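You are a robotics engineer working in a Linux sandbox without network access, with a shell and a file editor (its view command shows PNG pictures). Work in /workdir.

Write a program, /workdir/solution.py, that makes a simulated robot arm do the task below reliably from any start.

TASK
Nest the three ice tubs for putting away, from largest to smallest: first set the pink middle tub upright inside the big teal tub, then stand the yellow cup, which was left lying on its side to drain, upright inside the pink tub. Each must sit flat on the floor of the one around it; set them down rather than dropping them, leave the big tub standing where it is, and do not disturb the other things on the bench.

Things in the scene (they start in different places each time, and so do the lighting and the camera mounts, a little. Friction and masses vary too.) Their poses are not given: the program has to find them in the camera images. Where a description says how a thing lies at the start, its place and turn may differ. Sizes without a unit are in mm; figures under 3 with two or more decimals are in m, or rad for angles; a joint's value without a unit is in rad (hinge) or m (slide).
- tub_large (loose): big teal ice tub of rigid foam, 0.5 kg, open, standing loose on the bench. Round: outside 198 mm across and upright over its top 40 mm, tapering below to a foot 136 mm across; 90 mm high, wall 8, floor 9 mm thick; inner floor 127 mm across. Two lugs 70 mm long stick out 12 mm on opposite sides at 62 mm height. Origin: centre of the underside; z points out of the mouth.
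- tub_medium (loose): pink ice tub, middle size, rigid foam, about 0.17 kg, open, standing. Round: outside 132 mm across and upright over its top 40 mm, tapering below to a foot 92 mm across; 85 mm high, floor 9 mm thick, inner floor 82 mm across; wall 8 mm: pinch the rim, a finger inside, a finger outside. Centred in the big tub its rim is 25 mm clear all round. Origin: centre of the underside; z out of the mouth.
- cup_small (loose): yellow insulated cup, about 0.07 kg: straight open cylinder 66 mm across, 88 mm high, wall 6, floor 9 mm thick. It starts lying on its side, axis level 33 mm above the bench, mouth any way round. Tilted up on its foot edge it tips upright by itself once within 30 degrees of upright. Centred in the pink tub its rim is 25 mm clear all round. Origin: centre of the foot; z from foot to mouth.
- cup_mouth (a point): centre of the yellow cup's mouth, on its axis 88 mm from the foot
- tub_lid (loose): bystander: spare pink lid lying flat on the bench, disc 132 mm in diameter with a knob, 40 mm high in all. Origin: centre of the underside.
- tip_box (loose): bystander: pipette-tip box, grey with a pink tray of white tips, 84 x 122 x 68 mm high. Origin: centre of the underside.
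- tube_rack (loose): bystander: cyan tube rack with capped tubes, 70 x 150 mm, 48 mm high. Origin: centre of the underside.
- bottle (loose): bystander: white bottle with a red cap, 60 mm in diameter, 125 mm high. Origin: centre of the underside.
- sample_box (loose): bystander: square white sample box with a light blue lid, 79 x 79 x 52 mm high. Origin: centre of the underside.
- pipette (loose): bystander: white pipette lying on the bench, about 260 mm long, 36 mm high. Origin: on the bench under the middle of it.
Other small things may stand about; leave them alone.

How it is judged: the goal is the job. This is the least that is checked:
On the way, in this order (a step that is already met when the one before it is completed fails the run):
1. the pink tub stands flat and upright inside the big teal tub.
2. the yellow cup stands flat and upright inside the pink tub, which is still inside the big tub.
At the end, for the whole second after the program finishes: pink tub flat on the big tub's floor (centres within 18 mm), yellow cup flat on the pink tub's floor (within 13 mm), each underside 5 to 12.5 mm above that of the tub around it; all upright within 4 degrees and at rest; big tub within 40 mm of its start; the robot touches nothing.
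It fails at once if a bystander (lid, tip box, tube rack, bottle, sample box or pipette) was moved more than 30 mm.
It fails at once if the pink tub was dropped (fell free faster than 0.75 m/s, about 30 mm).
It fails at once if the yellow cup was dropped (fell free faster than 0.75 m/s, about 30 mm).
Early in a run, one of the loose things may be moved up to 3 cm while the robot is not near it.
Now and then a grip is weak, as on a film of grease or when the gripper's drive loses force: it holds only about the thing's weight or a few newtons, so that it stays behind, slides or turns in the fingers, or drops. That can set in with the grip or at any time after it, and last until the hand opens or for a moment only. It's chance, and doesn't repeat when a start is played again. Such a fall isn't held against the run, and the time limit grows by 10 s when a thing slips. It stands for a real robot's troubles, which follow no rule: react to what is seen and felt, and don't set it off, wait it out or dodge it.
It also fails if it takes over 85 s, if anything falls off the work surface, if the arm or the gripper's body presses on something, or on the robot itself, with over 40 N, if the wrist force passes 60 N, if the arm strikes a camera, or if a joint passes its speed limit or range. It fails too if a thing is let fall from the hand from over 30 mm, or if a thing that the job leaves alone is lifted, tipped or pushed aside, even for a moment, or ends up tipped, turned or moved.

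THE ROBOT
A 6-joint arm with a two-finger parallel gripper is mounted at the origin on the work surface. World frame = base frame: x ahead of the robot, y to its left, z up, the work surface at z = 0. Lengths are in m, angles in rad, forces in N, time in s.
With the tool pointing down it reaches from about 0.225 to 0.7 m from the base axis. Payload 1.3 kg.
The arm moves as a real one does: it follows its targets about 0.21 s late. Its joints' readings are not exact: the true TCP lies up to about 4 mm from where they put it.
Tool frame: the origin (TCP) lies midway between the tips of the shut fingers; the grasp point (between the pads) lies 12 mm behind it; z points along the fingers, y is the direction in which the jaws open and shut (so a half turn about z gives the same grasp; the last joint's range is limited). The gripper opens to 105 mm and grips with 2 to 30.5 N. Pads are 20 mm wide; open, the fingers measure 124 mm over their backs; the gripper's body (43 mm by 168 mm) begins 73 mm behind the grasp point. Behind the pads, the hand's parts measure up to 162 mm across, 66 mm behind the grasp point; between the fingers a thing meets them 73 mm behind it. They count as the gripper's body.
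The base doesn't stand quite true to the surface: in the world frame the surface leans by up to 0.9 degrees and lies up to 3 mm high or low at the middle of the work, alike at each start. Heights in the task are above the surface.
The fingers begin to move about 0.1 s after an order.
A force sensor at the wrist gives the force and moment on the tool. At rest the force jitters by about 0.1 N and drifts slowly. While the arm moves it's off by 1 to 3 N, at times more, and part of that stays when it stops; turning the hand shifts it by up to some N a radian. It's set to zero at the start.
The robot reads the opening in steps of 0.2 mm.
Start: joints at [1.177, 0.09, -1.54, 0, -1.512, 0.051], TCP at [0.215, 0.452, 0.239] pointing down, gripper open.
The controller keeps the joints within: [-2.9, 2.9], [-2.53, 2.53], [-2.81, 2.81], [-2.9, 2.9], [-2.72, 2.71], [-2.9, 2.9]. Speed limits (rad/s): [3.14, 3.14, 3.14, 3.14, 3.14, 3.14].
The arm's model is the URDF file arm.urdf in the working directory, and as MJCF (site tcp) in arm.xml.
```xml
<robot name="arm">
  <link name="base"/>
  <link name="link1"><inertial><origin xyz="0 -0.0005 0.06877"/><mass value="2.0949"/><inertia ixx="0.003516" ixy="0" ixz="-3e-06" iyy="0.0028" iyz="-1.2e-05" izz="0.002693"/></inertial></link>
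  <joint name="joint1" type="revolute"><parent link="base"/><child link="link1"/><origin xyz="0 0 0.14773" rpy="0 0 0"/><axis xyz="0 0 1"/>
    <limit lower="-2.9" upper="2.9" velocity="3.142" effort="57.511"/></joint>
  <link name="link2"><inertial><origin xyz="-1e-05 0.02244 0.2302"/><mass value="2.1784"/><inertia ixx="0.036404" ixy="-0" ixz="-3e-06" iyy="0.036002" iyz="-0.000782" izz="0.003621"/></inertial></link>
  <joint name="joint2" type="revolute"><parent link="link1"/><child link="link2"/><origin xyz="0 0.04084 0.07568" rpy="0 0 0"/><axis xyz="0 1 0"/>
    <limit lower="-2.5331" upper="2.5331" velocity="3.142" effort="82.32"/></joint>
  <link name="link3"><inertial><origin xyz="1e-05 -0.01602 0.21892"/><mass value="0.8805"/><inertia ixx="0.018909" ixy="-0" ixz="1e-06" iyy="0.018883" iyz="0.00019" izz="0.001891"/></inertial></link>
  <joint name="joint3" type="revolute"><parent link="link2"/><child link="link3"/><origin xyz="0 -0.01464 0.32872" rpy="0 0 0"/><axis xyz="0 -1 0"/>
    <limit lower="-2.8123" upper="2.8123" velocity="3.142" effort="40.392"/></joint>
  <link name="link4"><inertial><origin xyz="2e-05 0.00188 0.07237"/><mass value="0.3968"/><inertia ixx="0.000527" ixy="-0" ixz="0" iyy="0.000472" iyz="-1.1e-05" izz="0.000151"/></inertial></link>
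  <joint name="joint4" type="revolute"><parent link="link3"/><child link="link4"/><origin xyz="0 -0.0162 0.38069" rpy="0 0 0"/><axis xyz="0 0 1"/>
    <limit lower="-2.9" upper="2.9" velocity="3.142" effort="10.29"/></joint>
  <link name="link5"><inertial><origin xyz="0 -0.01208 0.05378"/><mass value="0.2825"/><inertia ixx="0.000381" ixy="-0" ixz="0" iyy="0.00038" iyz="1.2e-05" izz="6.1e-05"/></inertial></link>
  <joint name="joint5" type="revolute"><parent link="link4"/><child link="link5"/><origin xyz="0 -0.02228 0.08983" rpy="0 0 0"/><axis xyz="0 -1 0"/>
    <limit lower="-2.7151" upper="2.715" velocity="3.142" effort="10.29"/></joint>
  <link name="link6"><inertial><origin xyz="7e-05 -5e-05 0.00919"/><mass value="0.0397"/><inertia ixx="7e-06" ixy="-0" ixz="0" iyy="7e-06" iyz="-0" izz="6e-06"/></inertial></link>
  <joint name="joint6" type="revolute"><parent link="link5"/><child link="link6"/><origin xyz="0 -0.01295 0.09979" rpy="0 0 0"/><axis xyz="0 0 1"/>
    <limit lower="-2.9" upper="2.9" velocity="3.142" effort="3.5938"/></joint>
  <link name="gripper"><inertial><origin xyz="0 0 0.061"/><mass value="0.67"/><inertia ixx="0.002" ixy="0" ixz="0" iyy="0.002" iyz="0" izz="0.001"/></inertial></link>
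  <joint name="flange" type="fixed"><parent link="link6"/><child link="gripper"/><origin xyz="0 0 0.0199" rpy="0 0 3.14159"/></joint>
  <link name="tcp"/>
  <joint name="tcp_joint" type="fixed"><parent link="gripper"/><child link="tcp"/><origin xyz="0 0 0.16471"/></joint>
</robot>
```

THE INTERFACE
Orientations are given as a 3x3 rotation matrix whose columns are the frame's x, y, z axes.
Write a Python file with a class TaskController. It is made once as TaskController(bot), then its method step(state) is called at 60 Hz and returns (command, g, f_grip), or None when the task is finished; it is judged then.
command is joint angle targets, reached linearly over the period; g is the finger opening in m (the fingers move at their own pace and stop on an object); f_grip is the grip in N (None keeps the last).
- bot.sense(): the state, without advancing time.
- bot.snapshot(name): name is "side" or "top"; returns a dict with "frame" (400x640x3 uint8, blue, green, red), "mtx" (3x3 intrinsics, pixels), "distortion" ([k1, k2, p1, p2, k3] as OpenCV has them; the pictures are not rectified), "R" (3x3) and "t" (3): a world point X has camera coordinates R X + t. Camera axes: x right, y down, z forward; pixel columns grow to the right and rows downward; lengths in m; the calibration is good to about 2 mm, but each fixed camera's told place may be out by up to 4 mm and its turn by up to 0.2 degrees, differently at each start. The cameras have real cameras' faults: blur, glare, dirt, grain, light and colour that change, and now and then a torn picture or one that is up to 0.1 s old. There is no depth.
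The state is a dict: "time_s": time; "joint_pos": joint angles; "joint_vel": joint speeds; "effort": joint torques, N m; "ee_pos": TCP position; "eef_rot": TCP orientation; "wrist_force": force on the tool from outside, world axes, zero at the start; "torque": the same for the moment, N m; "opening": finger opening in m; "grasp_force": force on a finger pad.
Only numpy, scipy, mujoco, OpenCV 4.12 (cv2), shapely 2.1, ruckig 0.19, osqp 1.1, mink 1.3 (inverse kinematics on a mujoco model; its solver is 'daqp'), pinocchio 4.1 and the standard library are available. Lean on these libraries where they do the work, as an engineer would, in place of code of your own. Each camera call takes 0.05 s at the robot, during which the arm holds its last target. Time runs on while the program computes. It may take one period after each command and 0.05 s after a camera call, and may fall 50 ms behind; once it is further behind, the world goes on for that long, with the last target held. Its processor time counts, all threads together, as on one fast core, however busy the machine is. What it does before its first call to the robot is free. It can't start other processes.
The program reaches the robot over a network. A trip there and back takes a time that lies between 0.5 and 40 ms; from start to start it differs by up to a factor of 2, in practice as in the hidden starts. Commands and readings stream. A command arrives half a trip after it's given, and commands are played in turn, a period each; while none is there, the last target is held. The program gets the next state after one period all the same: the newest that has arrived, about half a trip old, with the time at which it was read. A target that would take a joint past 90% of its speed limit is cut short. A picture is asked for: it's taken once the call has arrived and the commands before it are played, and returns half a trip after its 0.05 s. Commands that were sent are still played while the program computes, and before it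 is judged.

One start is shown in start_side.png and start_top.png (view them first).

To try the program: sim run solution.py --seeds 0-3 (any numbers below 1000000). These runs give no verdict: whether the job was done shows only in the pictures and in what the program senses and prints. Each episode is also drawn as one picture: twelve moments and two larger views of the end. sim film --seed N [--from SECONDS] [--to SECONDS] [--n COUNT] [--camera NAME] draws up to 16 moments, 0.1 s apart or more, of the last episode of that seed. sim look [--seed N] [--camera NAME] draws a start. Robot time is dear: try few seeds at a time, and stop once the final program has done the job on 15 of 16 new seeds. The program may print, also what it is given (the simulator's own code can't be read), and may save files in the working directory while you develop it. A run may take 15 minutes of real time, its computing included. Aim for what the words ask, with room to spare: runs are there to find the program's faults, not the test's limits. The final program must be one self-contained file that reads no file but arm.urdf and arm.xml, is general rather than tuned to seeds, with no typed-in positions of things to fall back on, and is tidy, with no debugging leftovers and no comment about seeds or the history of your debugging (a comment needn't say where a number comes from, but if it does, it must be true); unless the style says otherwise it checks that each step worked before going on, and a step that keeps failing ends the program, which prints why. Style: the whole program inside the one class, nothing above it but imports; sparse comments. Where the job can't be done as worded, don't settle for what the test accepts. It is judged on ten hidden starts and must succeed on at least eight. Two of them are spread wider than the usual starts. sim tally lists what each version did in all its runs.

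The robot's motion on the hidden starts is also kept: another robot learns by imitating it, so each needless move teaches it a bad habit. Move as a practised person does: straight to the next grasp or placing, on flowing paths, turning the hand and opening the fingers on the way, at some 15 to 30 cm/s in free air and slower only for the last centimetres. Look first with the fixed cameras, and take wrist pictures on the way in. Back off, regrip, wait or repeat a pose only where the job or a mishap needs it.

```bash
cd /workdir; ls -la; cat arm.xml; sim --help; nproc; python -V
```

View /workdir/start_side.png

View /workdir/start_top.png

```text
total 640
drwxr-xr-x  3 agent agent   4096 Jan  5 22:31 .
drwxr-xr-x 23 root  root    4096 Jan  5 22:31 ..
-rw-r--r--  1 agent agent   3019 Jan  1  1970 arm.urdf
-rw-r--r--  1 agent agent   2062 Jan  1  1970 arm.xml
drwxr-xr-x  2 agent agent   4096 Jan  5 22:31 pics
-rw-r--r--  1 agent agent 318878 Jan  1  1970 start_side.png
-rw-r--r--  1 agent agent 312830 Jan  1  1970 start_top.png
<mujoco model="arm">
  <compiler angle="radian" eulerseq="XYZ"/>
  <worldbody>
    <body name="link1" pos="0 0 0.14773" euler="0 0 0">
      <joint name="joint1" axis="0 0 1" range="-2.9 2.9" armature="0.947"/>
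      <inertial pos="0 -0.0005 0.06877" mass="2.0949" fullinertia="0.003516 0.0028 0.002693 0 -3e-06 -1.2e-05"/>
      <body name="link2" pos="0 0.04084 0.07568" euler="0 0 0">
        <joint name="joint2" axis="0 1 0" range="-2.5331 2.5331" armature="1.65"/>
        <inertial pos="-1e-05 0.02244 0.2302" mass="2.1784" fullinertia="0.036404 0.036002 0.003621 -0 -3e-06 -0.000782"/>
        <body name="link3" pos="0 -0.01464 0.32872" euler="0 0 0">
          <joint name="joint3" axis="0 -1 0" range="-2.8123 2.8123" armature="0.633"/>
          <inertial pos="1e-05 -0.01602 0.21892" mass="0.8805" fullinertia="0.018909 0.018883 0.001891 -0 1e-06 0.00019"/>
          <body name="link4" pos="0 -0.0162 0.38069" euler="0 0 0">
            <joint name="joint4" axis="0 0 1" range="-2.9 2.9" armature="0.0417"/>
            <inertial pos="2e-05 0.00188 0.07237" mass="0.3968" fullinertia="0.000527 0.000472 0.000151 -0 0 -1.1e-05"/>
            <body name="link5" pos="0 -0.02228 0.08983" euler="0 0 0">
              <joint name="joint5" axis="0 -1 0" range="-2.7151 2.715" armature="0.0394"/>
              <inertial pos="0 -0.01208 0.05378" mass="0.2825" fullinertia="0.000381 0.00038 6.1e-05 -0 0 1.2e-05"/>
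              <body name="link6" pos="0 -0.01295 0.09979" euler="0 0 0">
                <joint name="joint6" axis="0 0 1" range="-2.9 2.9" armature="0.00648"/>
                <inertial pos="7e-05 -5e-05 0.00919" mass="0.0397" fullinertia="7e-06 7e-06 6e-06 -0 0 -0"/>
                <body name="gripper" pos="0 0 0.0199" euler="0 0 3.14159">
                  <inertial pos="0 0 0.061" mass="0.67" diaginertia="0.002 0.002 0.001"/>
                  <site name="tcp" pos="0 0 0.16471"/>
                </body>
              </body>
            </body>
          </body>
        </body>
      </body>
    </body>
  </worldbody>
</mujoco>usage: sim [-h] {run,look,film,tally} ...

positional arguments:
  {run,look,film,tally}

options:
  -h, --help            show this help message and exit
4
Python 3.13.15
```

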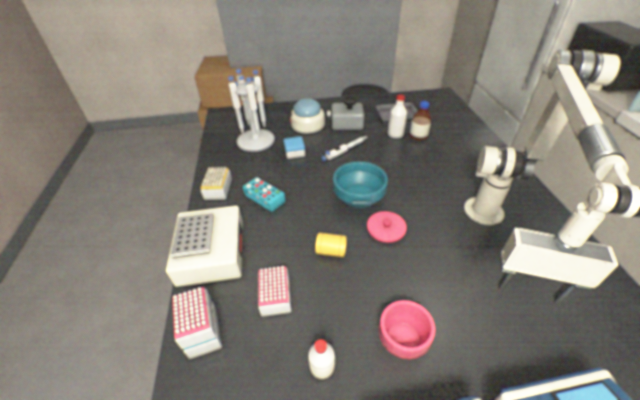

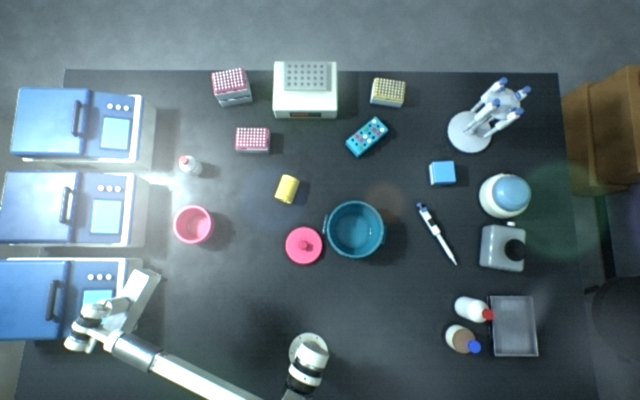

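```bash
cd /workdir; for c in run look film tally; do sim $c --help; done; ls pics; sim tally; time sim look --seed 1; ls . pics
```

```text
usage: sim run [-h] [--seeds SEEDS] [--film] program

positional arguments:
  program

options:
  -h, --help     show this help message and exit
  --seeds SEEDS
  --film
usage: sim look [-h] [--seed SEED] [--camera CAMERA]

options:
  -h, --help       show this help message and exit
  --seed SEED
  --camera CAMERA
usage: sim film [-h] [--seed SEED] [--from START] [--to STOP] [--n N]
                [--camera CAMERA]

options:
  -h, --help       show this help message and exit
  --seed SEED
  --from START
  --to STOP
  --n N
  --camera CAMERA
usage: sim tally [-h] [program]

positional arguments:
  program

options:
  -h, --help  show this help message and exit
no runs yet
picture: /workdir/pics/look_1.png
.:
arm.urdf
arm.xml
pics
start_side.png
start_top.png

pics:
look_1.png

real	0m3.107s
user	0m0.038s
sys	0m0.008s
```

```bash
cd /workdir; for s in 2 3 4 5 6 7; do sim look --seed $s --camera top; done; ls pics; python -c "
import cv2,glob
for f in glob.glob('pics/*'): print(f,cv2.imread(f).shape)"
```

View /workdir/pics/look_1.png

```text
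picture: /workdir/pics/look_2.png
picture: /workdir/pics/look_3.png
picture: /workdir/pics/look_4.png
picture: /workdir/pics/look_5.png
picture: /workdir/pics/look_6.png
picture: /workdir/pics/look_7.png
look_1.png
look_2.png
look_3.png
look_4.png
look_5.png
look_6.png
look_7.png
pics/look_5.png (400, 640, 3)
pics/look_4.png (400, 640, 3)
pics/look_3.png (400, 640, 3)
pics/look_6.png (400, 640, 3)
pics/look_7.png (400, 640, 3)
pics/look_1.png (400, 640, 3)
pics/look_2.png (400, 640, 3)
```

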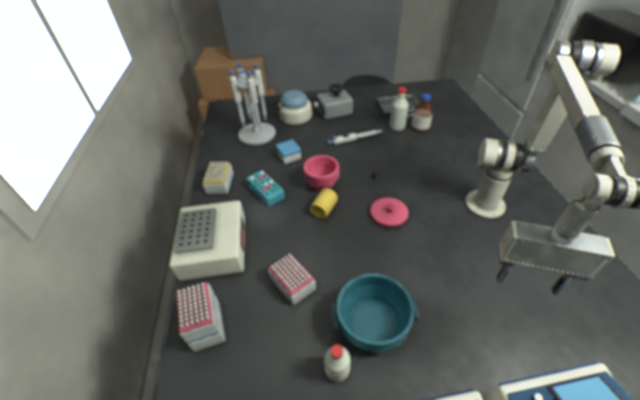

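```bash
cd /workdir; python -c "
import cv2,numpy as np
I=[cv2.imread(f'pics/look_{s}.png') for s in range(2,8)]
cv2.imwrite('pics/m.png',np.vstack([np.hstack(I[i:i+2]) for i in (0,2,4)]))"
mkdir -p data dev
cat > dev/probe.py <<'E'
import numpy as np, pickle, time, os
class TaskController:
    def __init__(s,bot):
        s.bot=bot
        d={'state':bot.sense(),'side':[],'top':[]}
        for i in range(3):
            for n in('side','top'):
                d[n].append(bot.snapshot(n)); print(n,bot.sense()['time_s'])
        name='data/p_%d.pkl'%time.time_ns()
        pickle.dump(d,open(name,'wb')); print('saved',name, os.getcwd())
        print(d['state'])
        for n in('side','top'): print({k:v for k,v in d[n][0].items() if k!='frame'})
    def step(s,st): return None
E
time sim run dev/probe.py --seeds 0-1; ls data pics
```

View /workdir/pics/m.png

```text
seed 0: ran (1.64 s)
  peaks (forces smoothed over 0.04 s; joint_speed as a share of its limit): {'wrist_N': 0.01, 'joint_speed': 0.0}
  printed:
    side 0.0583
    top 0.1167
    side 0.1667
    top 0.225
    side 0.2833
    top 0.3417
    saved data/p_1799188547623967365.pkl /workdir
    {'time_s': 0.0, 'joint_pos': array([ 1.17747580e+00,  9.09323674e-02, -1.53976928e+00,  1.25319962e-04,
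           -1.51150181e+00,  5.04350651e-02]), 'joint_vel': array([ 0.00137607, -0.00071484, -0.00200851, -0.00162845, -0.00241794,
           -0.00011268]), 'effort': array([-9.01773016e-03, -9.20594592e+00,  1.01805052e+01, -3.35968165e-01,
            4.33089705e-03,  2.01540467e-03]), 'ee_pos': array([0.21465106, 0.45156641, 0.23819774]), 'eef_rot': array([[ 4.29340966e-01,  9.03142410e-01, -3.49644884e-04],
           [ 9.03142268e-01, -4.29341098e-01, -5.16224249e-04],
           [-6.16340930e-04, -9.41428562e-05, -9.99999806e-01]]), 'wrist_force': array([0., 0., 0.]), 'torque': array([-3.30965972e-05, -4.65679696e-04,  2.81694491e-04]), 'grasp_force': 0.0, 'opening': 0.105042}
    {'mtx': array([[335.14285714,   0.        , 330.92857143],
           [  0.        , 335.14285714, 207.21428571],
           [  0.        ,   0.        ,   1.        ]]), 'distortion': array([-0.0305,  0.    ,  0.    ,  0.    ,  0.    ]), 'R': array([[-0.99110697,  0.1320791 ,  0.0161891 ],
           [ 0.08234439,  0.70432622, -0.70508437],
           [-0.10452932, -0.69748096, -0.7089386 ]]), 't': array([0.56914763, 0.02344008, 1.20142713])}
    {'mtx': array([[355.35555556,   0.        , 319.5       ],
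           [  0.        , 355.35555556, 199.5       ],
           [  0.        ,   0.        ,   1.        ]]), 'distortion': array([-0.05,  0.06,  0.  ,  0.  ,  0.  ]), 'R': array([[-0.0058578 , -0.99996229,  0.00641172],
           [-0.98221059,  0.00455011, -0.18772762],
           [ 0.18769137, -0.00739733, -0.9822002 ]]), 't': array([-0.04751077,  0.56569363,  1.23182382])}
seed 1: ran (1.63 s)
  peaks (forces smoothed over 0.04 s; joint_speed as a share of its limit): {'wrist_N': 0.01, 'joint_speed': 0.0}
  printed:
    side 0.0583
    top 0.1083
    side 0.1667
    top 0.2167
    side 0.275
    top 0.3333
    saved data/p_1799188546423825861.pkl /workdir
    {'time_s': 0.0, 'joint_pos': array([ 1.17750597e+00,  9.09600133e-02, -1.53981135e+00,  9.52928150e-05,
           -1.51149329e+00,  5.05148563e-02]), 'joint_vel': array([-0.00066364,  0.00072301, -0.00157348, -0.00052362,  0.00325793,
            0.00246096]), 'effort': array([-7.92957226e-03, -9.21252600e+00,  1.01829887e+01, -3.35222962e-01,
            9.87590755e-03,  4.68109393e-03]), 'ee_pos': array([0.21464138, 0.45156014, 0.23816524]), 'eef_rot': array([[ 4.29384163e-01,  9.03121875e-01, -3.45394647e-04],
           [ 9.03121688e-01, -4.29384297e-01, -5.84243796e-04],
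           [-6.75950390e-04, -6.10683641e-05, -9.99999770e-01]]), 'wrist_force': array([0., 0., 0.]), 'torque': array([0.00539749, 0.00359812, 0.00203383]), 'grasp_force': 0.0, 'opening': 0.105042}
    {'mtx': array([[335.14285714,   0.        , 330.92857143],
           [  0.        , 335.14285714, 207.21428571],
           [  0.        ,   0.        ,   1.        ]]), 'distortion': array([-0.0305,  0.    ,  0.    ,  0.    ,  0.    ]), 'R': array([[-0.98606282,  0.16576165, -0.01425436],
           [ 0.12818535,  0.70231881, -0.70022626],
           [-0.10605955, -0.69229428, -0.71377868]]), 't': array([ 0.5636385 , -0.01052892,  1.22386836])}
    {'mtx': array([[355.35555556,   0.        , 319.5       ],
           [  0.        , 355.35555556, 199.5       ],
           [  0.        ,   0.        ,   1.        ]]), 'distortion': array([-0.05,  0.06,  0.  ,  0.  ,  0.  ]), 'R': array([[-0.02020884, -0.99979321,  0.00226846],
           [-0.98087082,  0.01938689, -0.19369198],
           [ 0.19360795, -0.00613935, -0.98105977]]), 't': array([-0.02815809,  0.5624919 ,  1.25444053])}
2 run
data:
p_1799188546423825861.pkl
p_1799188547623967365.pkl

pics:
look_1.png
look_2.png
look_3.png
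look_4.png
look_5.png
look_6.png
look_7.png
m.png

real	0m6.017s
user	0m0.026s
sys	0m0.013s
```

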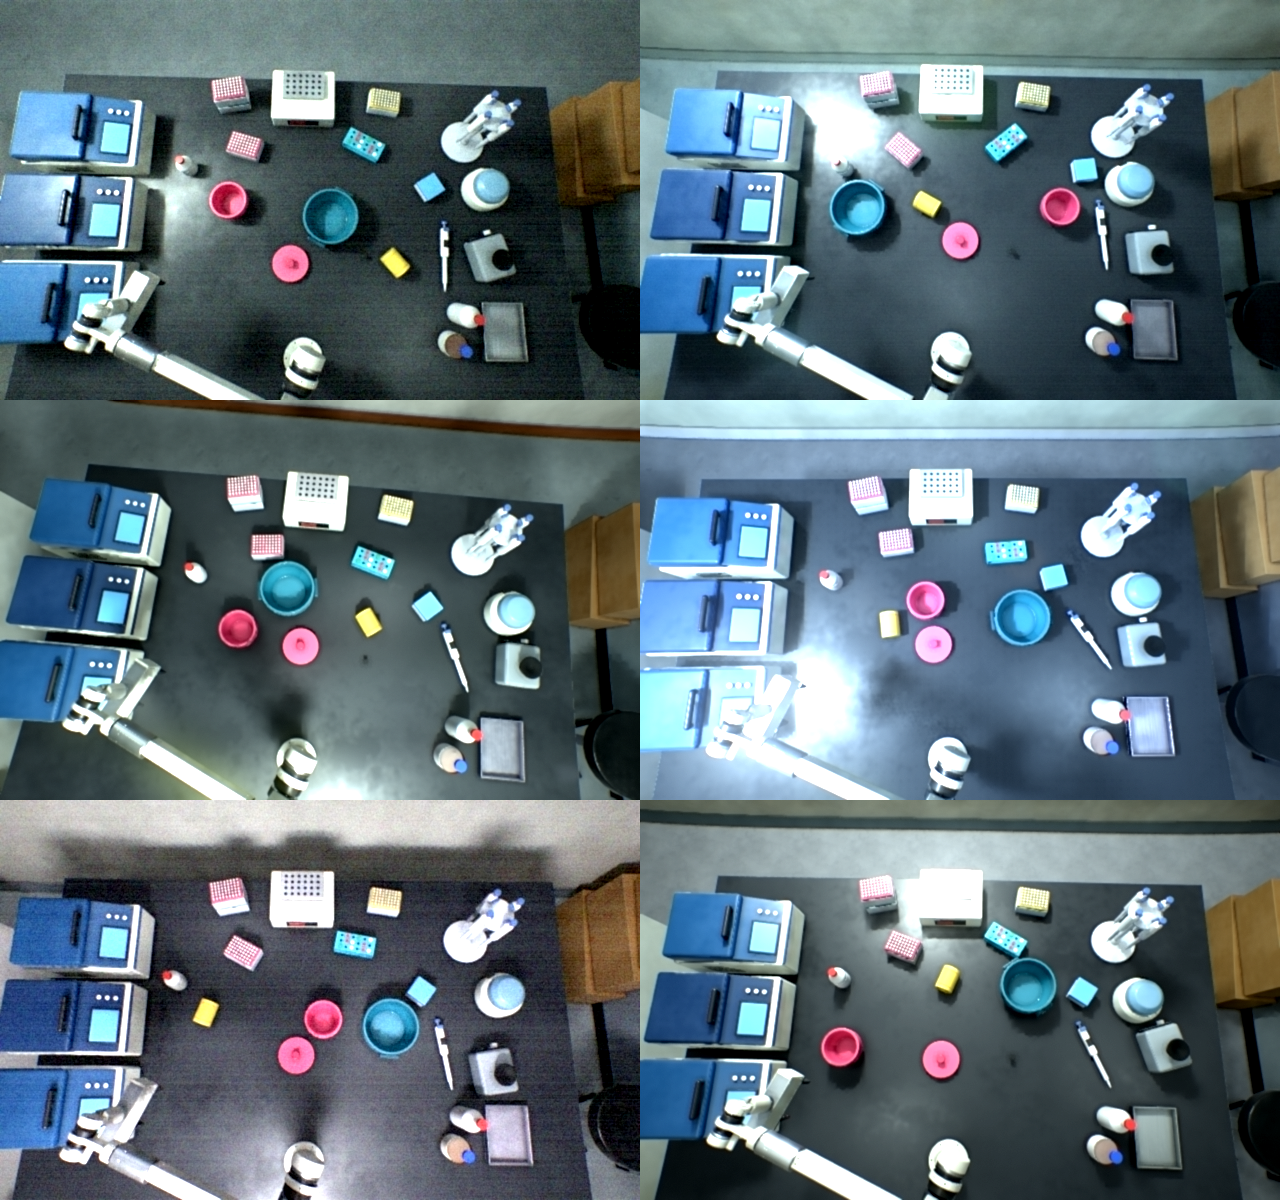

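```bash
cd /workdir; mv data/p_1799188547623967365.pkl data/s0.pkl; mv data/p_1799188546423825861.pkl data/s1.pkl
cat > dev/probe.py <<'E'
import numpy as np, pickle, time, os
class TaskController:
    def __init__(s,bot):
        d={'state':bot.sense(),'side':[],'top':[]}
        for i in range(2):
            for n in('side','top'):
                d[n].append(bot.snapshot(n))
        name='data/p_%d.pkl'%time.time_ns()
        pickle.dump(d,open(name,'wb')); print('saved',name)
    def step(s,st): return None
E
sim run dev/probe.py --seeds 2-39 > /tmp/o.txt; awk '/^seed/{s=$2; sub(":","",s)} /saved/{system("mv "$2" data/s"s".pkl")}' /tmp/o.txt; tail -5 /tmp/o.txt; ls data pics
```

```text
seed 39: ran (1.53 s)
  peaks (forces smoothed over 0.04 s; joint_speed as a share of its limit): {'wrist_N': 0.01, 'joint_speed': 0.0}
  printed:
    saved data/p_1799188657860436317.pkl
38 run
data:
s0.pkl
s1.pkl
s10.pkl
s11.pkl
s12.pkl
s13.pkl
s14.pkl
s15.pkl
s16.pkl
s17.pkl
s18.pkl
s19.pkl
s2.pkl
s20.pkl
s21.pkl
s22.pkl
s23.pkl
s24.pkl
s25.pkl
s26.pkl
s27.pkl
s28.pkl
s29.pkl
s3.pkl
s30.pkl
s31.pkl
s32.pkl
s33.pkl
s34.pkl
s35.pkl
s36.pkl
s37.pkl
s38.pkl
s39.pkl
s4.pkl
s5.pkl
s6.pkl
s7.pkl
s8.pkl
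s9.pkl

pics:
look_1.png
look_2.png
look_3.png
look_4.png
look_5.png
look_6.png
look_7.png
m.png
```

```bash
cd /workdir; cat > dev/tile.py <<'E'
import cv2,numpy as np,pickle
def load(s): return pickle.load(open(f'/workdir/data/s{s}.pkl','rb'))
def tile(I,n):
    I=list(I)
    while len(I)%n: I.append(np.zeros_like(I[0]))
    return np.vstack([np.hstack(I[i:i+n]) for i in range(0,len(I),n)])
def lab(im,t):
    im=im.copy(); cv2.putText(im,str(t),(3,12),0,.45,(0,255,0),1); return im
if __name__=='__main__':
    for k in(0,1):
        cv2.imwrite(f'pics/top{k}.png',tile([lab(load(s)['top'][0]['frame'][70:330,120:520],s) for s in range(20*k,20*k+20)],4))
    cv2.imwrite(f'pics/side0.png',tile([lab(load(s)['side'][0]['frame'][110:400,180:500],s) for s in range(20)],5))
E
python dev/tile.py
```

View /workdir/pics/top0.png

View /workdir/pics/top1.png

View /workdir/pics/side0.png

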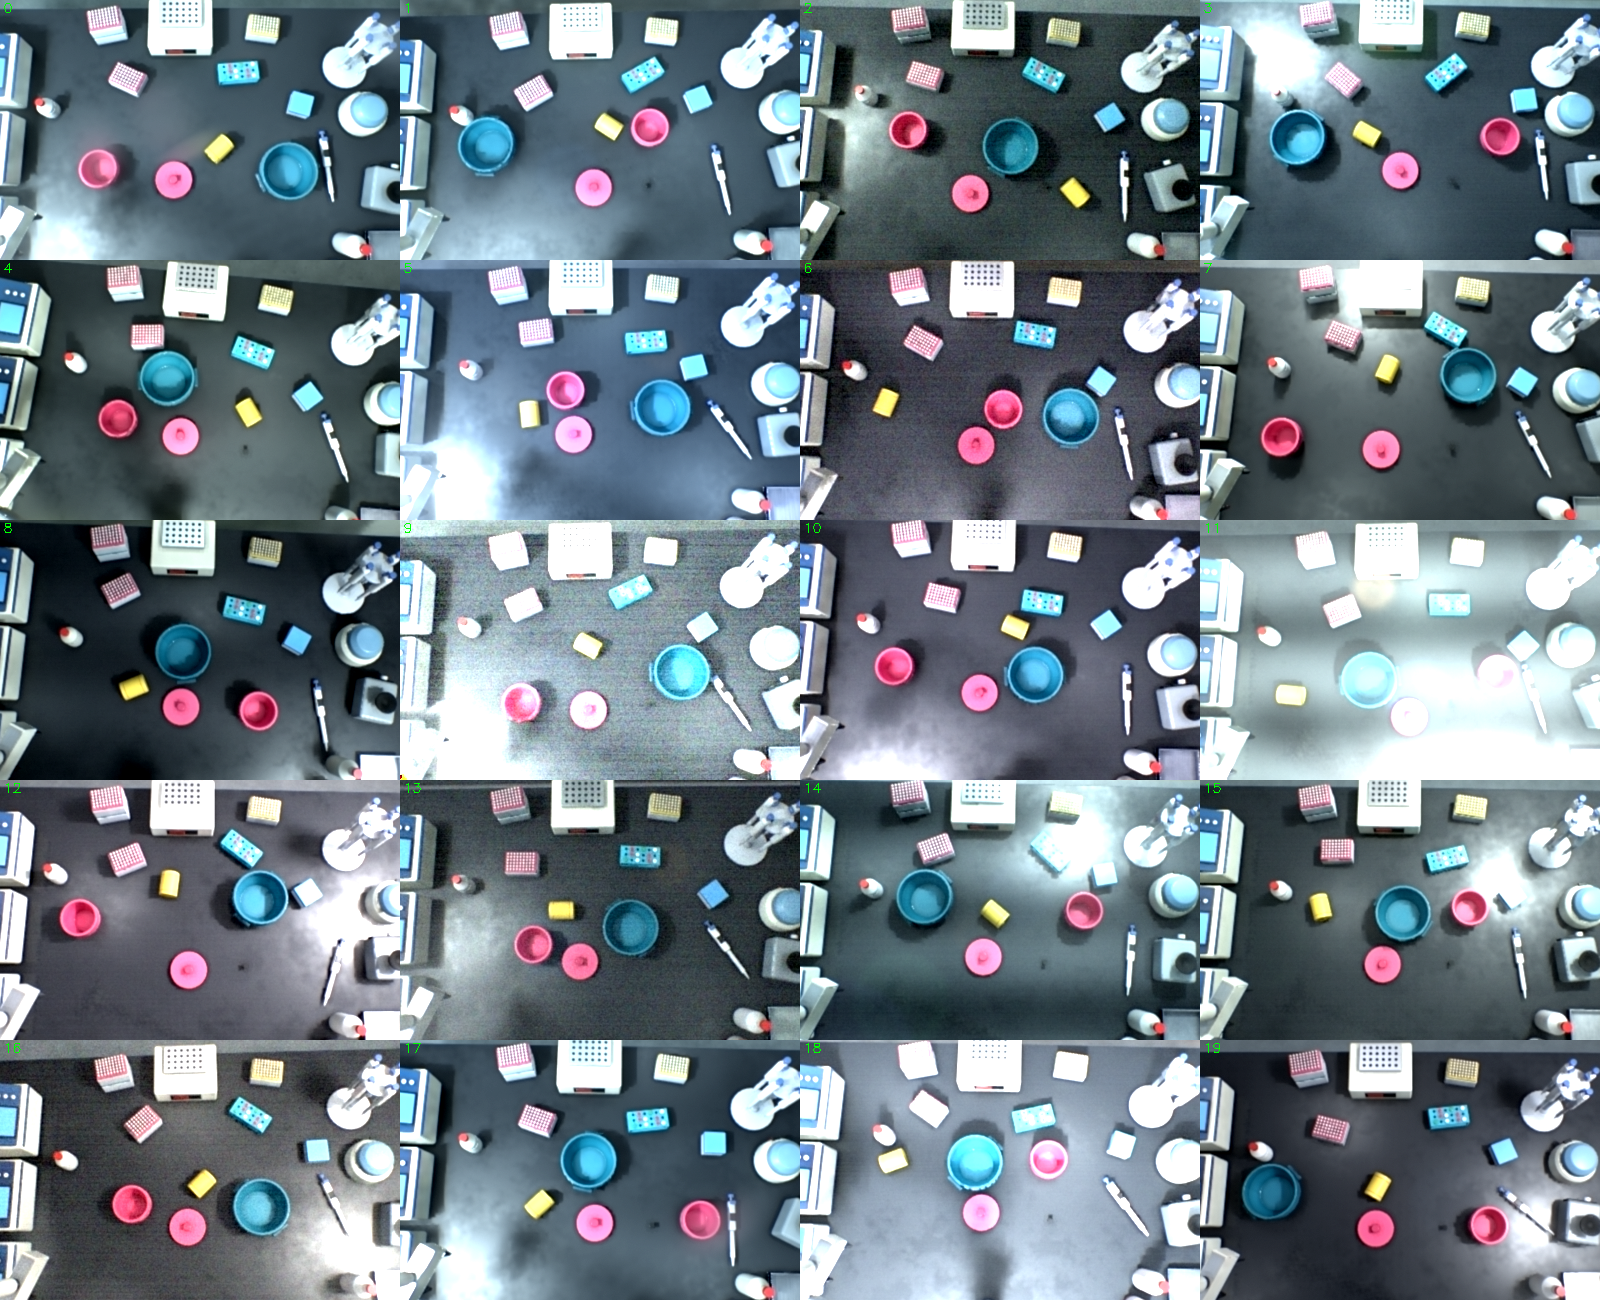

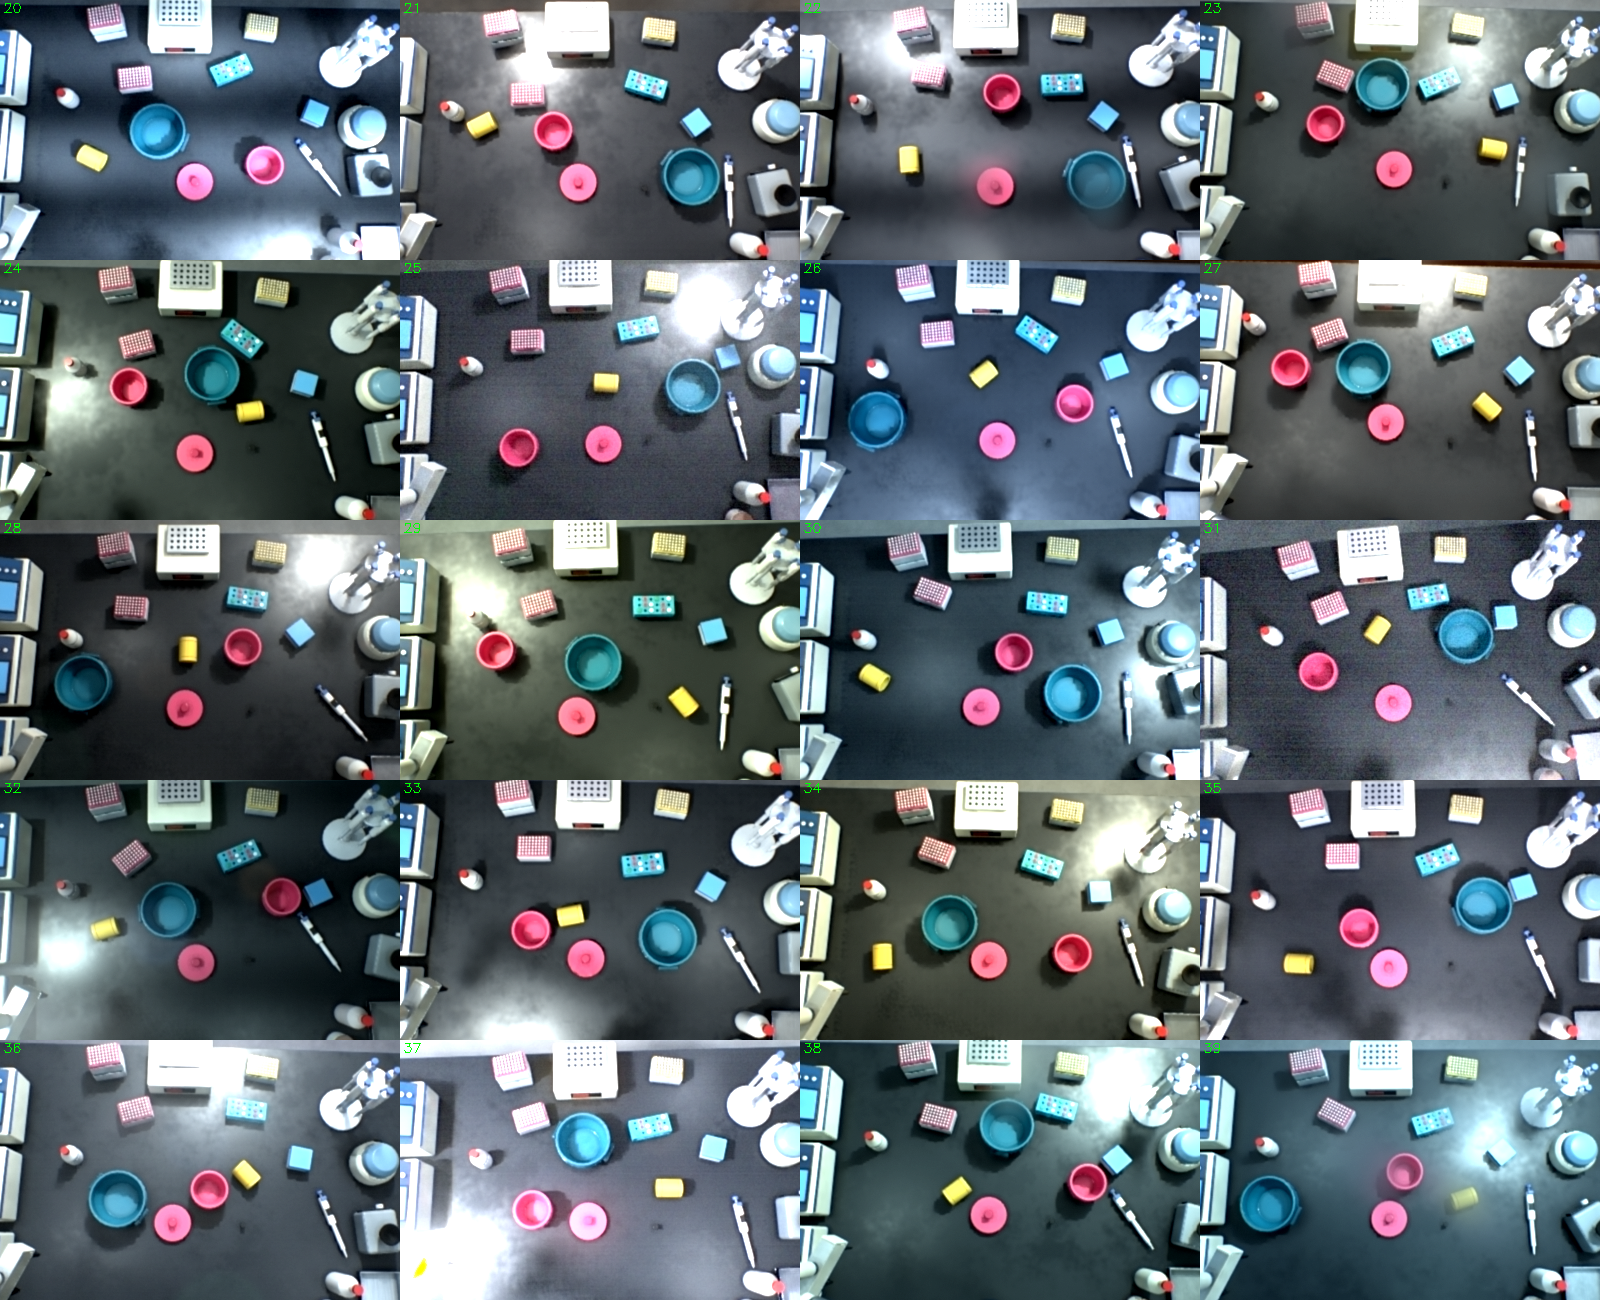

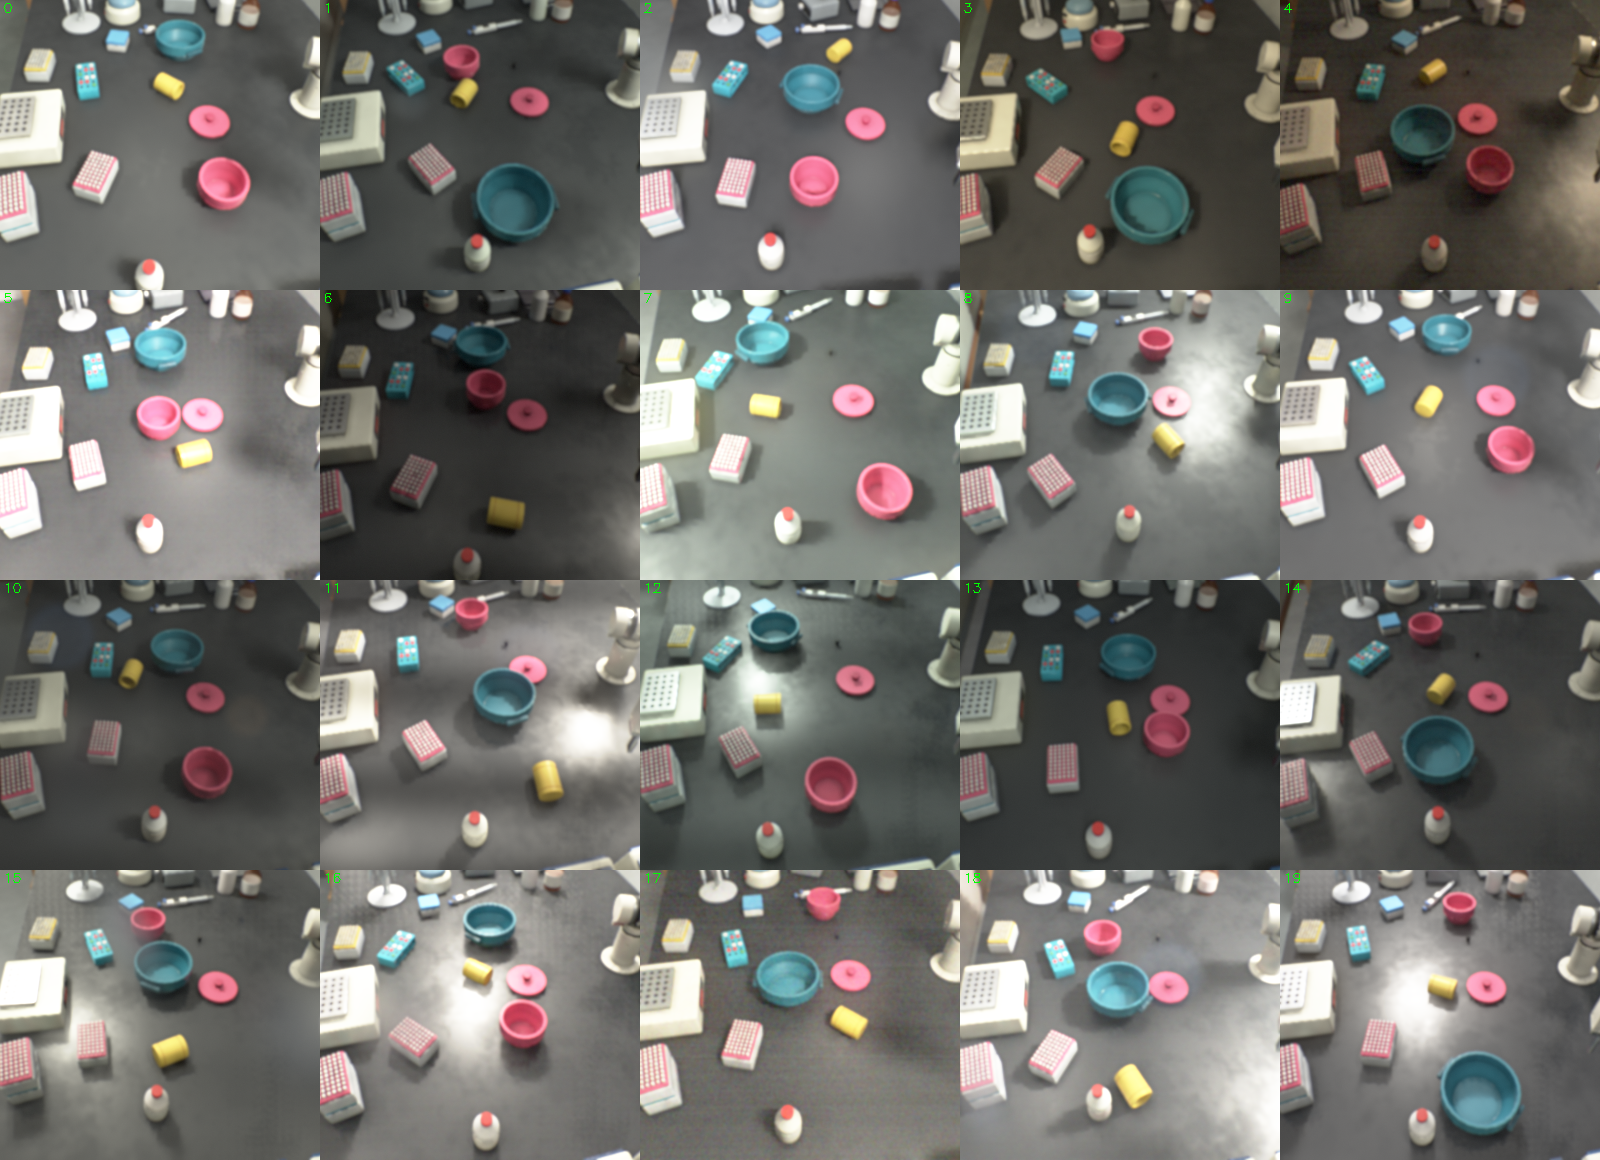

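```bash
cd /workdir; cat > dev/zoom.py <<'E'
from tile import *
def proj(c,P):
    X=P@c['R'].T+c['t']; u=X[...,:2]/X[...,2:]; r=(u**2).sum(-1,keepdims=True); k=c['distortion']
    return u*(1+k[0]*r+k[1]*r*r)*c['mtx'][0,0]+c['mtx'][:2,2]
G=np.stack(np.meshgrid(np.arange(.15,.7,.004),np.arange(-.5,.5,.004),[.035],indexing='ij'),-1)[:,:,0]
I=[]
for s in range(40):
    d=load(s); sc=1
    for n in('side','top'):
        c=d[n][0]; f=c['frame'].astype(np.float32); y=cv2.GaussianBlur(np.maximum(np.minimum(f[...,1],f[...,2])-f[...,0],0),(0,0),5)
        sc=sc*cv2.remap(y,proj(c,G).astype(np.float32),None,1)
    p=G[np.unravel_index(sc.argmax(),sc.shape)]
    for n in('side','top'):
        c=d[n][0]; u=proj(c,p)
        I.append(lab(cv2.resize(cv2.getRectSubPix(c['frame'],(49,49),tuple(np.round(u))),None,fx=4,fy=4,interpolation=cv2.INTER_CUBIC),s))
    print(s,p.round(3),[(-d[n][0]['R'].T@d[n][0]['t']).round(2) for n in('side','top')],[int(d[n][i]['frame'].mean()) for n in('side','top') for i in(0,1)])
cv2.imwrite('pics/z0.png',tile(I[:40],8));cv2.imwrite('pics/z1.png',tile(I[40:],8))
E
python dev/zoom.py
```

View /workdir/pics/z0.png

View /workdir/pics/z1.png

```text
0 [ 0.494 -0.12   0.035] [array([0.69, 0.75, 0.86]), array([ 0.32, -0.04,  1.32])] [134, 134, 116, 116]
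1 [ 0.582 -0.092  0.035] [array([0.69, 0.76, 0.87]), array([ 0.31, -0.03,  1.34])] [103, 102, 138, 138]
2 [ 0.342 -0.328  0.035] [array([0.68, 0.76, 0.9 ]), array([ 0.32, -0.01,  1.34])] [133, 133, 91, 92]
3 [0.53  0.1   0.035] [array([0.67, 0.77, 0.86]), array([ 0.33, -0.03,  1.34])] [84, 85, 109, 109]
4 [ 0.502 -0.22   0.035] [array([0.7 , 0.73, 0.89]), array([ 0.31, -0.04,  1.34])] [73, 72, 97, 97]
5 [0.478 0.188 0.035] [array([0.67, 0.76, 0.88]), array([ 0.32, -0.02,  1.33])] [180, 182, 144, 144]
6 [0.522 0.368 0.035] [array([0.69, 0.75, 0.87]), array([ 0.35, -0.05,  1.33])] [75, 75, 112, 112]
7 [0.634 0.028 0.035] [array([0.67, 0.74, 0.88]), array([ 0.31, -0.04,  1.32])] [163, 161, 102, 102]
8 [0.422 0.176 0.035] [array([0.7 , 0.75, 0.9 ]), array([ 0.34, -0.02,  1.33])] [153, 153, 79, 78]
9 [ 0.594 -0.032  0.035] [array([0.7 , 0.76, 0.88]), array([ 0.32, -0.03,  1.34])] [150, 145, 184, 184]
10 [ 0.634 -0.12   0.035] [array([0.7 , 0.77, 0.9 ]), array([ 0.34, -0.04,  1.35])] [78, 78, 123, 123]
11 [0.398 0.348 0.035] [array([0.69, 0.74, 0.9 ]), array([ 0.32, -0.04,  1.35])] [143, 139, 207, 205]
12 [0.666 0.076 0.035] [array([0.67, 0.76, 0.89]), array([ 0.33, -0.02,  1.33])] [116, 114, 125, 125]
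13 [0.562 0.104 0.035] [array([0.68, 0.75, 0.89]), array([ 0.34, -0.03,  1.34])] [73, 71, 93, 94]
14 [ 0.53  -0.036  0.035] [array([0.68, 0.74, 0.88]), array([ 0.34, -0.03,  1.34])] [92, 95, 104, 104]
15 [0.558 0.272 0.035] [array([0.68, 0.76, 0.89]), array([ 0.31, -0.03,  1.34])] [126, 127, 98, 99]
16 [ 0.53  -0.032  0.035] [array([0.7 , 0.74, 0.86]), array([ 0.32, -0.05,  1.34])] [154, 153, 115, 115]
17 [0.422 0.196 0.035] [array([0.68, 0.74, 0.86]), array([ 0.35, -0.02,  1.33])] [144, 145, 117, 117]
18 [0.598 0.36  0.035] [array([0.68, 0.76, 0.89]), array([ 0.33, -0.05,  1.34])] [189, 193, 190, 190]
19 [0.518 0.032 0.035] [array([0.69, 0.75, 0.88]), array([ 0.34, -0.04,  1.34])] [134, 134, 86, 86]
20 [0.446 0.324 0.035] [array([0.68, 0.74, 0.87]), array([ 0.34, -0.01,  1.34])] [81, 81, 111, 110]
21 [0.602 0.376 0.035] [array([0.68, 0.76, 0.88]), array([ 0.34, -0.01,  1.33])] [76, 76, 94, 94]
22 [0.45  0.3   0.035] [array([0.69, 0.75, 0.88]), array([ 0.31, -0.04,  1.31])] [145, 145, 102, 101]
23 [ 0.486 -0.4    0.035] [array([0.67, 0.74, 0.89]), array([ 0.33, -0.03,  1.35])] [141, 138, 84, 84]
24 [ 0.494 -0.216  0.035] [array([0.7 , 0.75, 0.87]), array([ 0.33, -0.01,  1.33])] [69, 70, 73, 73]
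25 [ 0.57  -0.076  0.035] [array([0.69, 0.75, 0.89]), array([ 0.32, -0.05,  1.35])] [113, 110, 95, 96]
26 [0.622 0.04  0.035] [array([0.67, 0.76, 0.89]), array([ 0.35, -0.02,  1.35])] [194, 191, 113, 113]
27 [ 0.49  -0.356  0.035] [array([0.67, 0.74, 0.86]), array([ 0.32, -0.01,  1.34])] [138, 137, 93, 93]
28 [0.582 0.016 0.035] [array([0.67, 0.75, 0.88]), array([ 0.34, -0.04,  1.35])] [134, 133, 63, 63]
29 [ 0.37  -0.32   0.035] [array([0.69, 0.74, 0.87]), array([ 0.34, -0.05,  1.32])] [155, 153, 95, 95]
30 [0.49  0.416 0.035] [array([0.7 , 0.76, 0.86]), array([ 0.32, -0.05,  1.32])] [120, 122, 96, 96]
31 [0.674 0.032 0.035] [array([0.67, 0.74, 0.9 ]), array([ 0.32, -0.02,  1.34])] [217, 216, 111, 111]
32 [0.486 0.312 0.035] [array([0.69, 0.74, 0.87]), array([ 0.33, -0.03,  1.33])] [138, 137, 69, 69]
33 [0.526 0.068 0.035] [array([0.68, 0.74, 0.88]), array([ 0.34, -0.04,  1.32])] [136, 131, 96, 96]
34 [0.374 0.38  0.035] [array([0.7 , 0.75, 0.86]), array([ 0.32, -0.02,  1.35])] [92, 95, 94, 94]
35 [0.386 0.328 0.035] [array([0.69, 0.74, 0.88]), array([ 0.34, -0.04,  1.32])] [139, 140, 103, 103]
36 [ 0.542 -0.24   0.035] [array([0.68, 0.74, 0.9 ]), array([ 0.34, -0.02,  1.33])] [107, 107, 103, 103]
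37 [ 0.502 -0.276  0.035] [array([0.68, 0.75, 0.87]), array([ 0.32, -0.02,  1.32])] [145, 142, 170, 170]
38 [0.47  0.132 0.035] [array([0.69, 0.75, 0.9 ]), array([ 0.32, -0.02,  1.34])] [144, 144, 97, 97]
39 [ 0.462 -0.304  0.035] [array([0.68, 0.74, 0.89]), array([ 0.33, -0.03,  1.35])] [76, 76, 98, 98]
```

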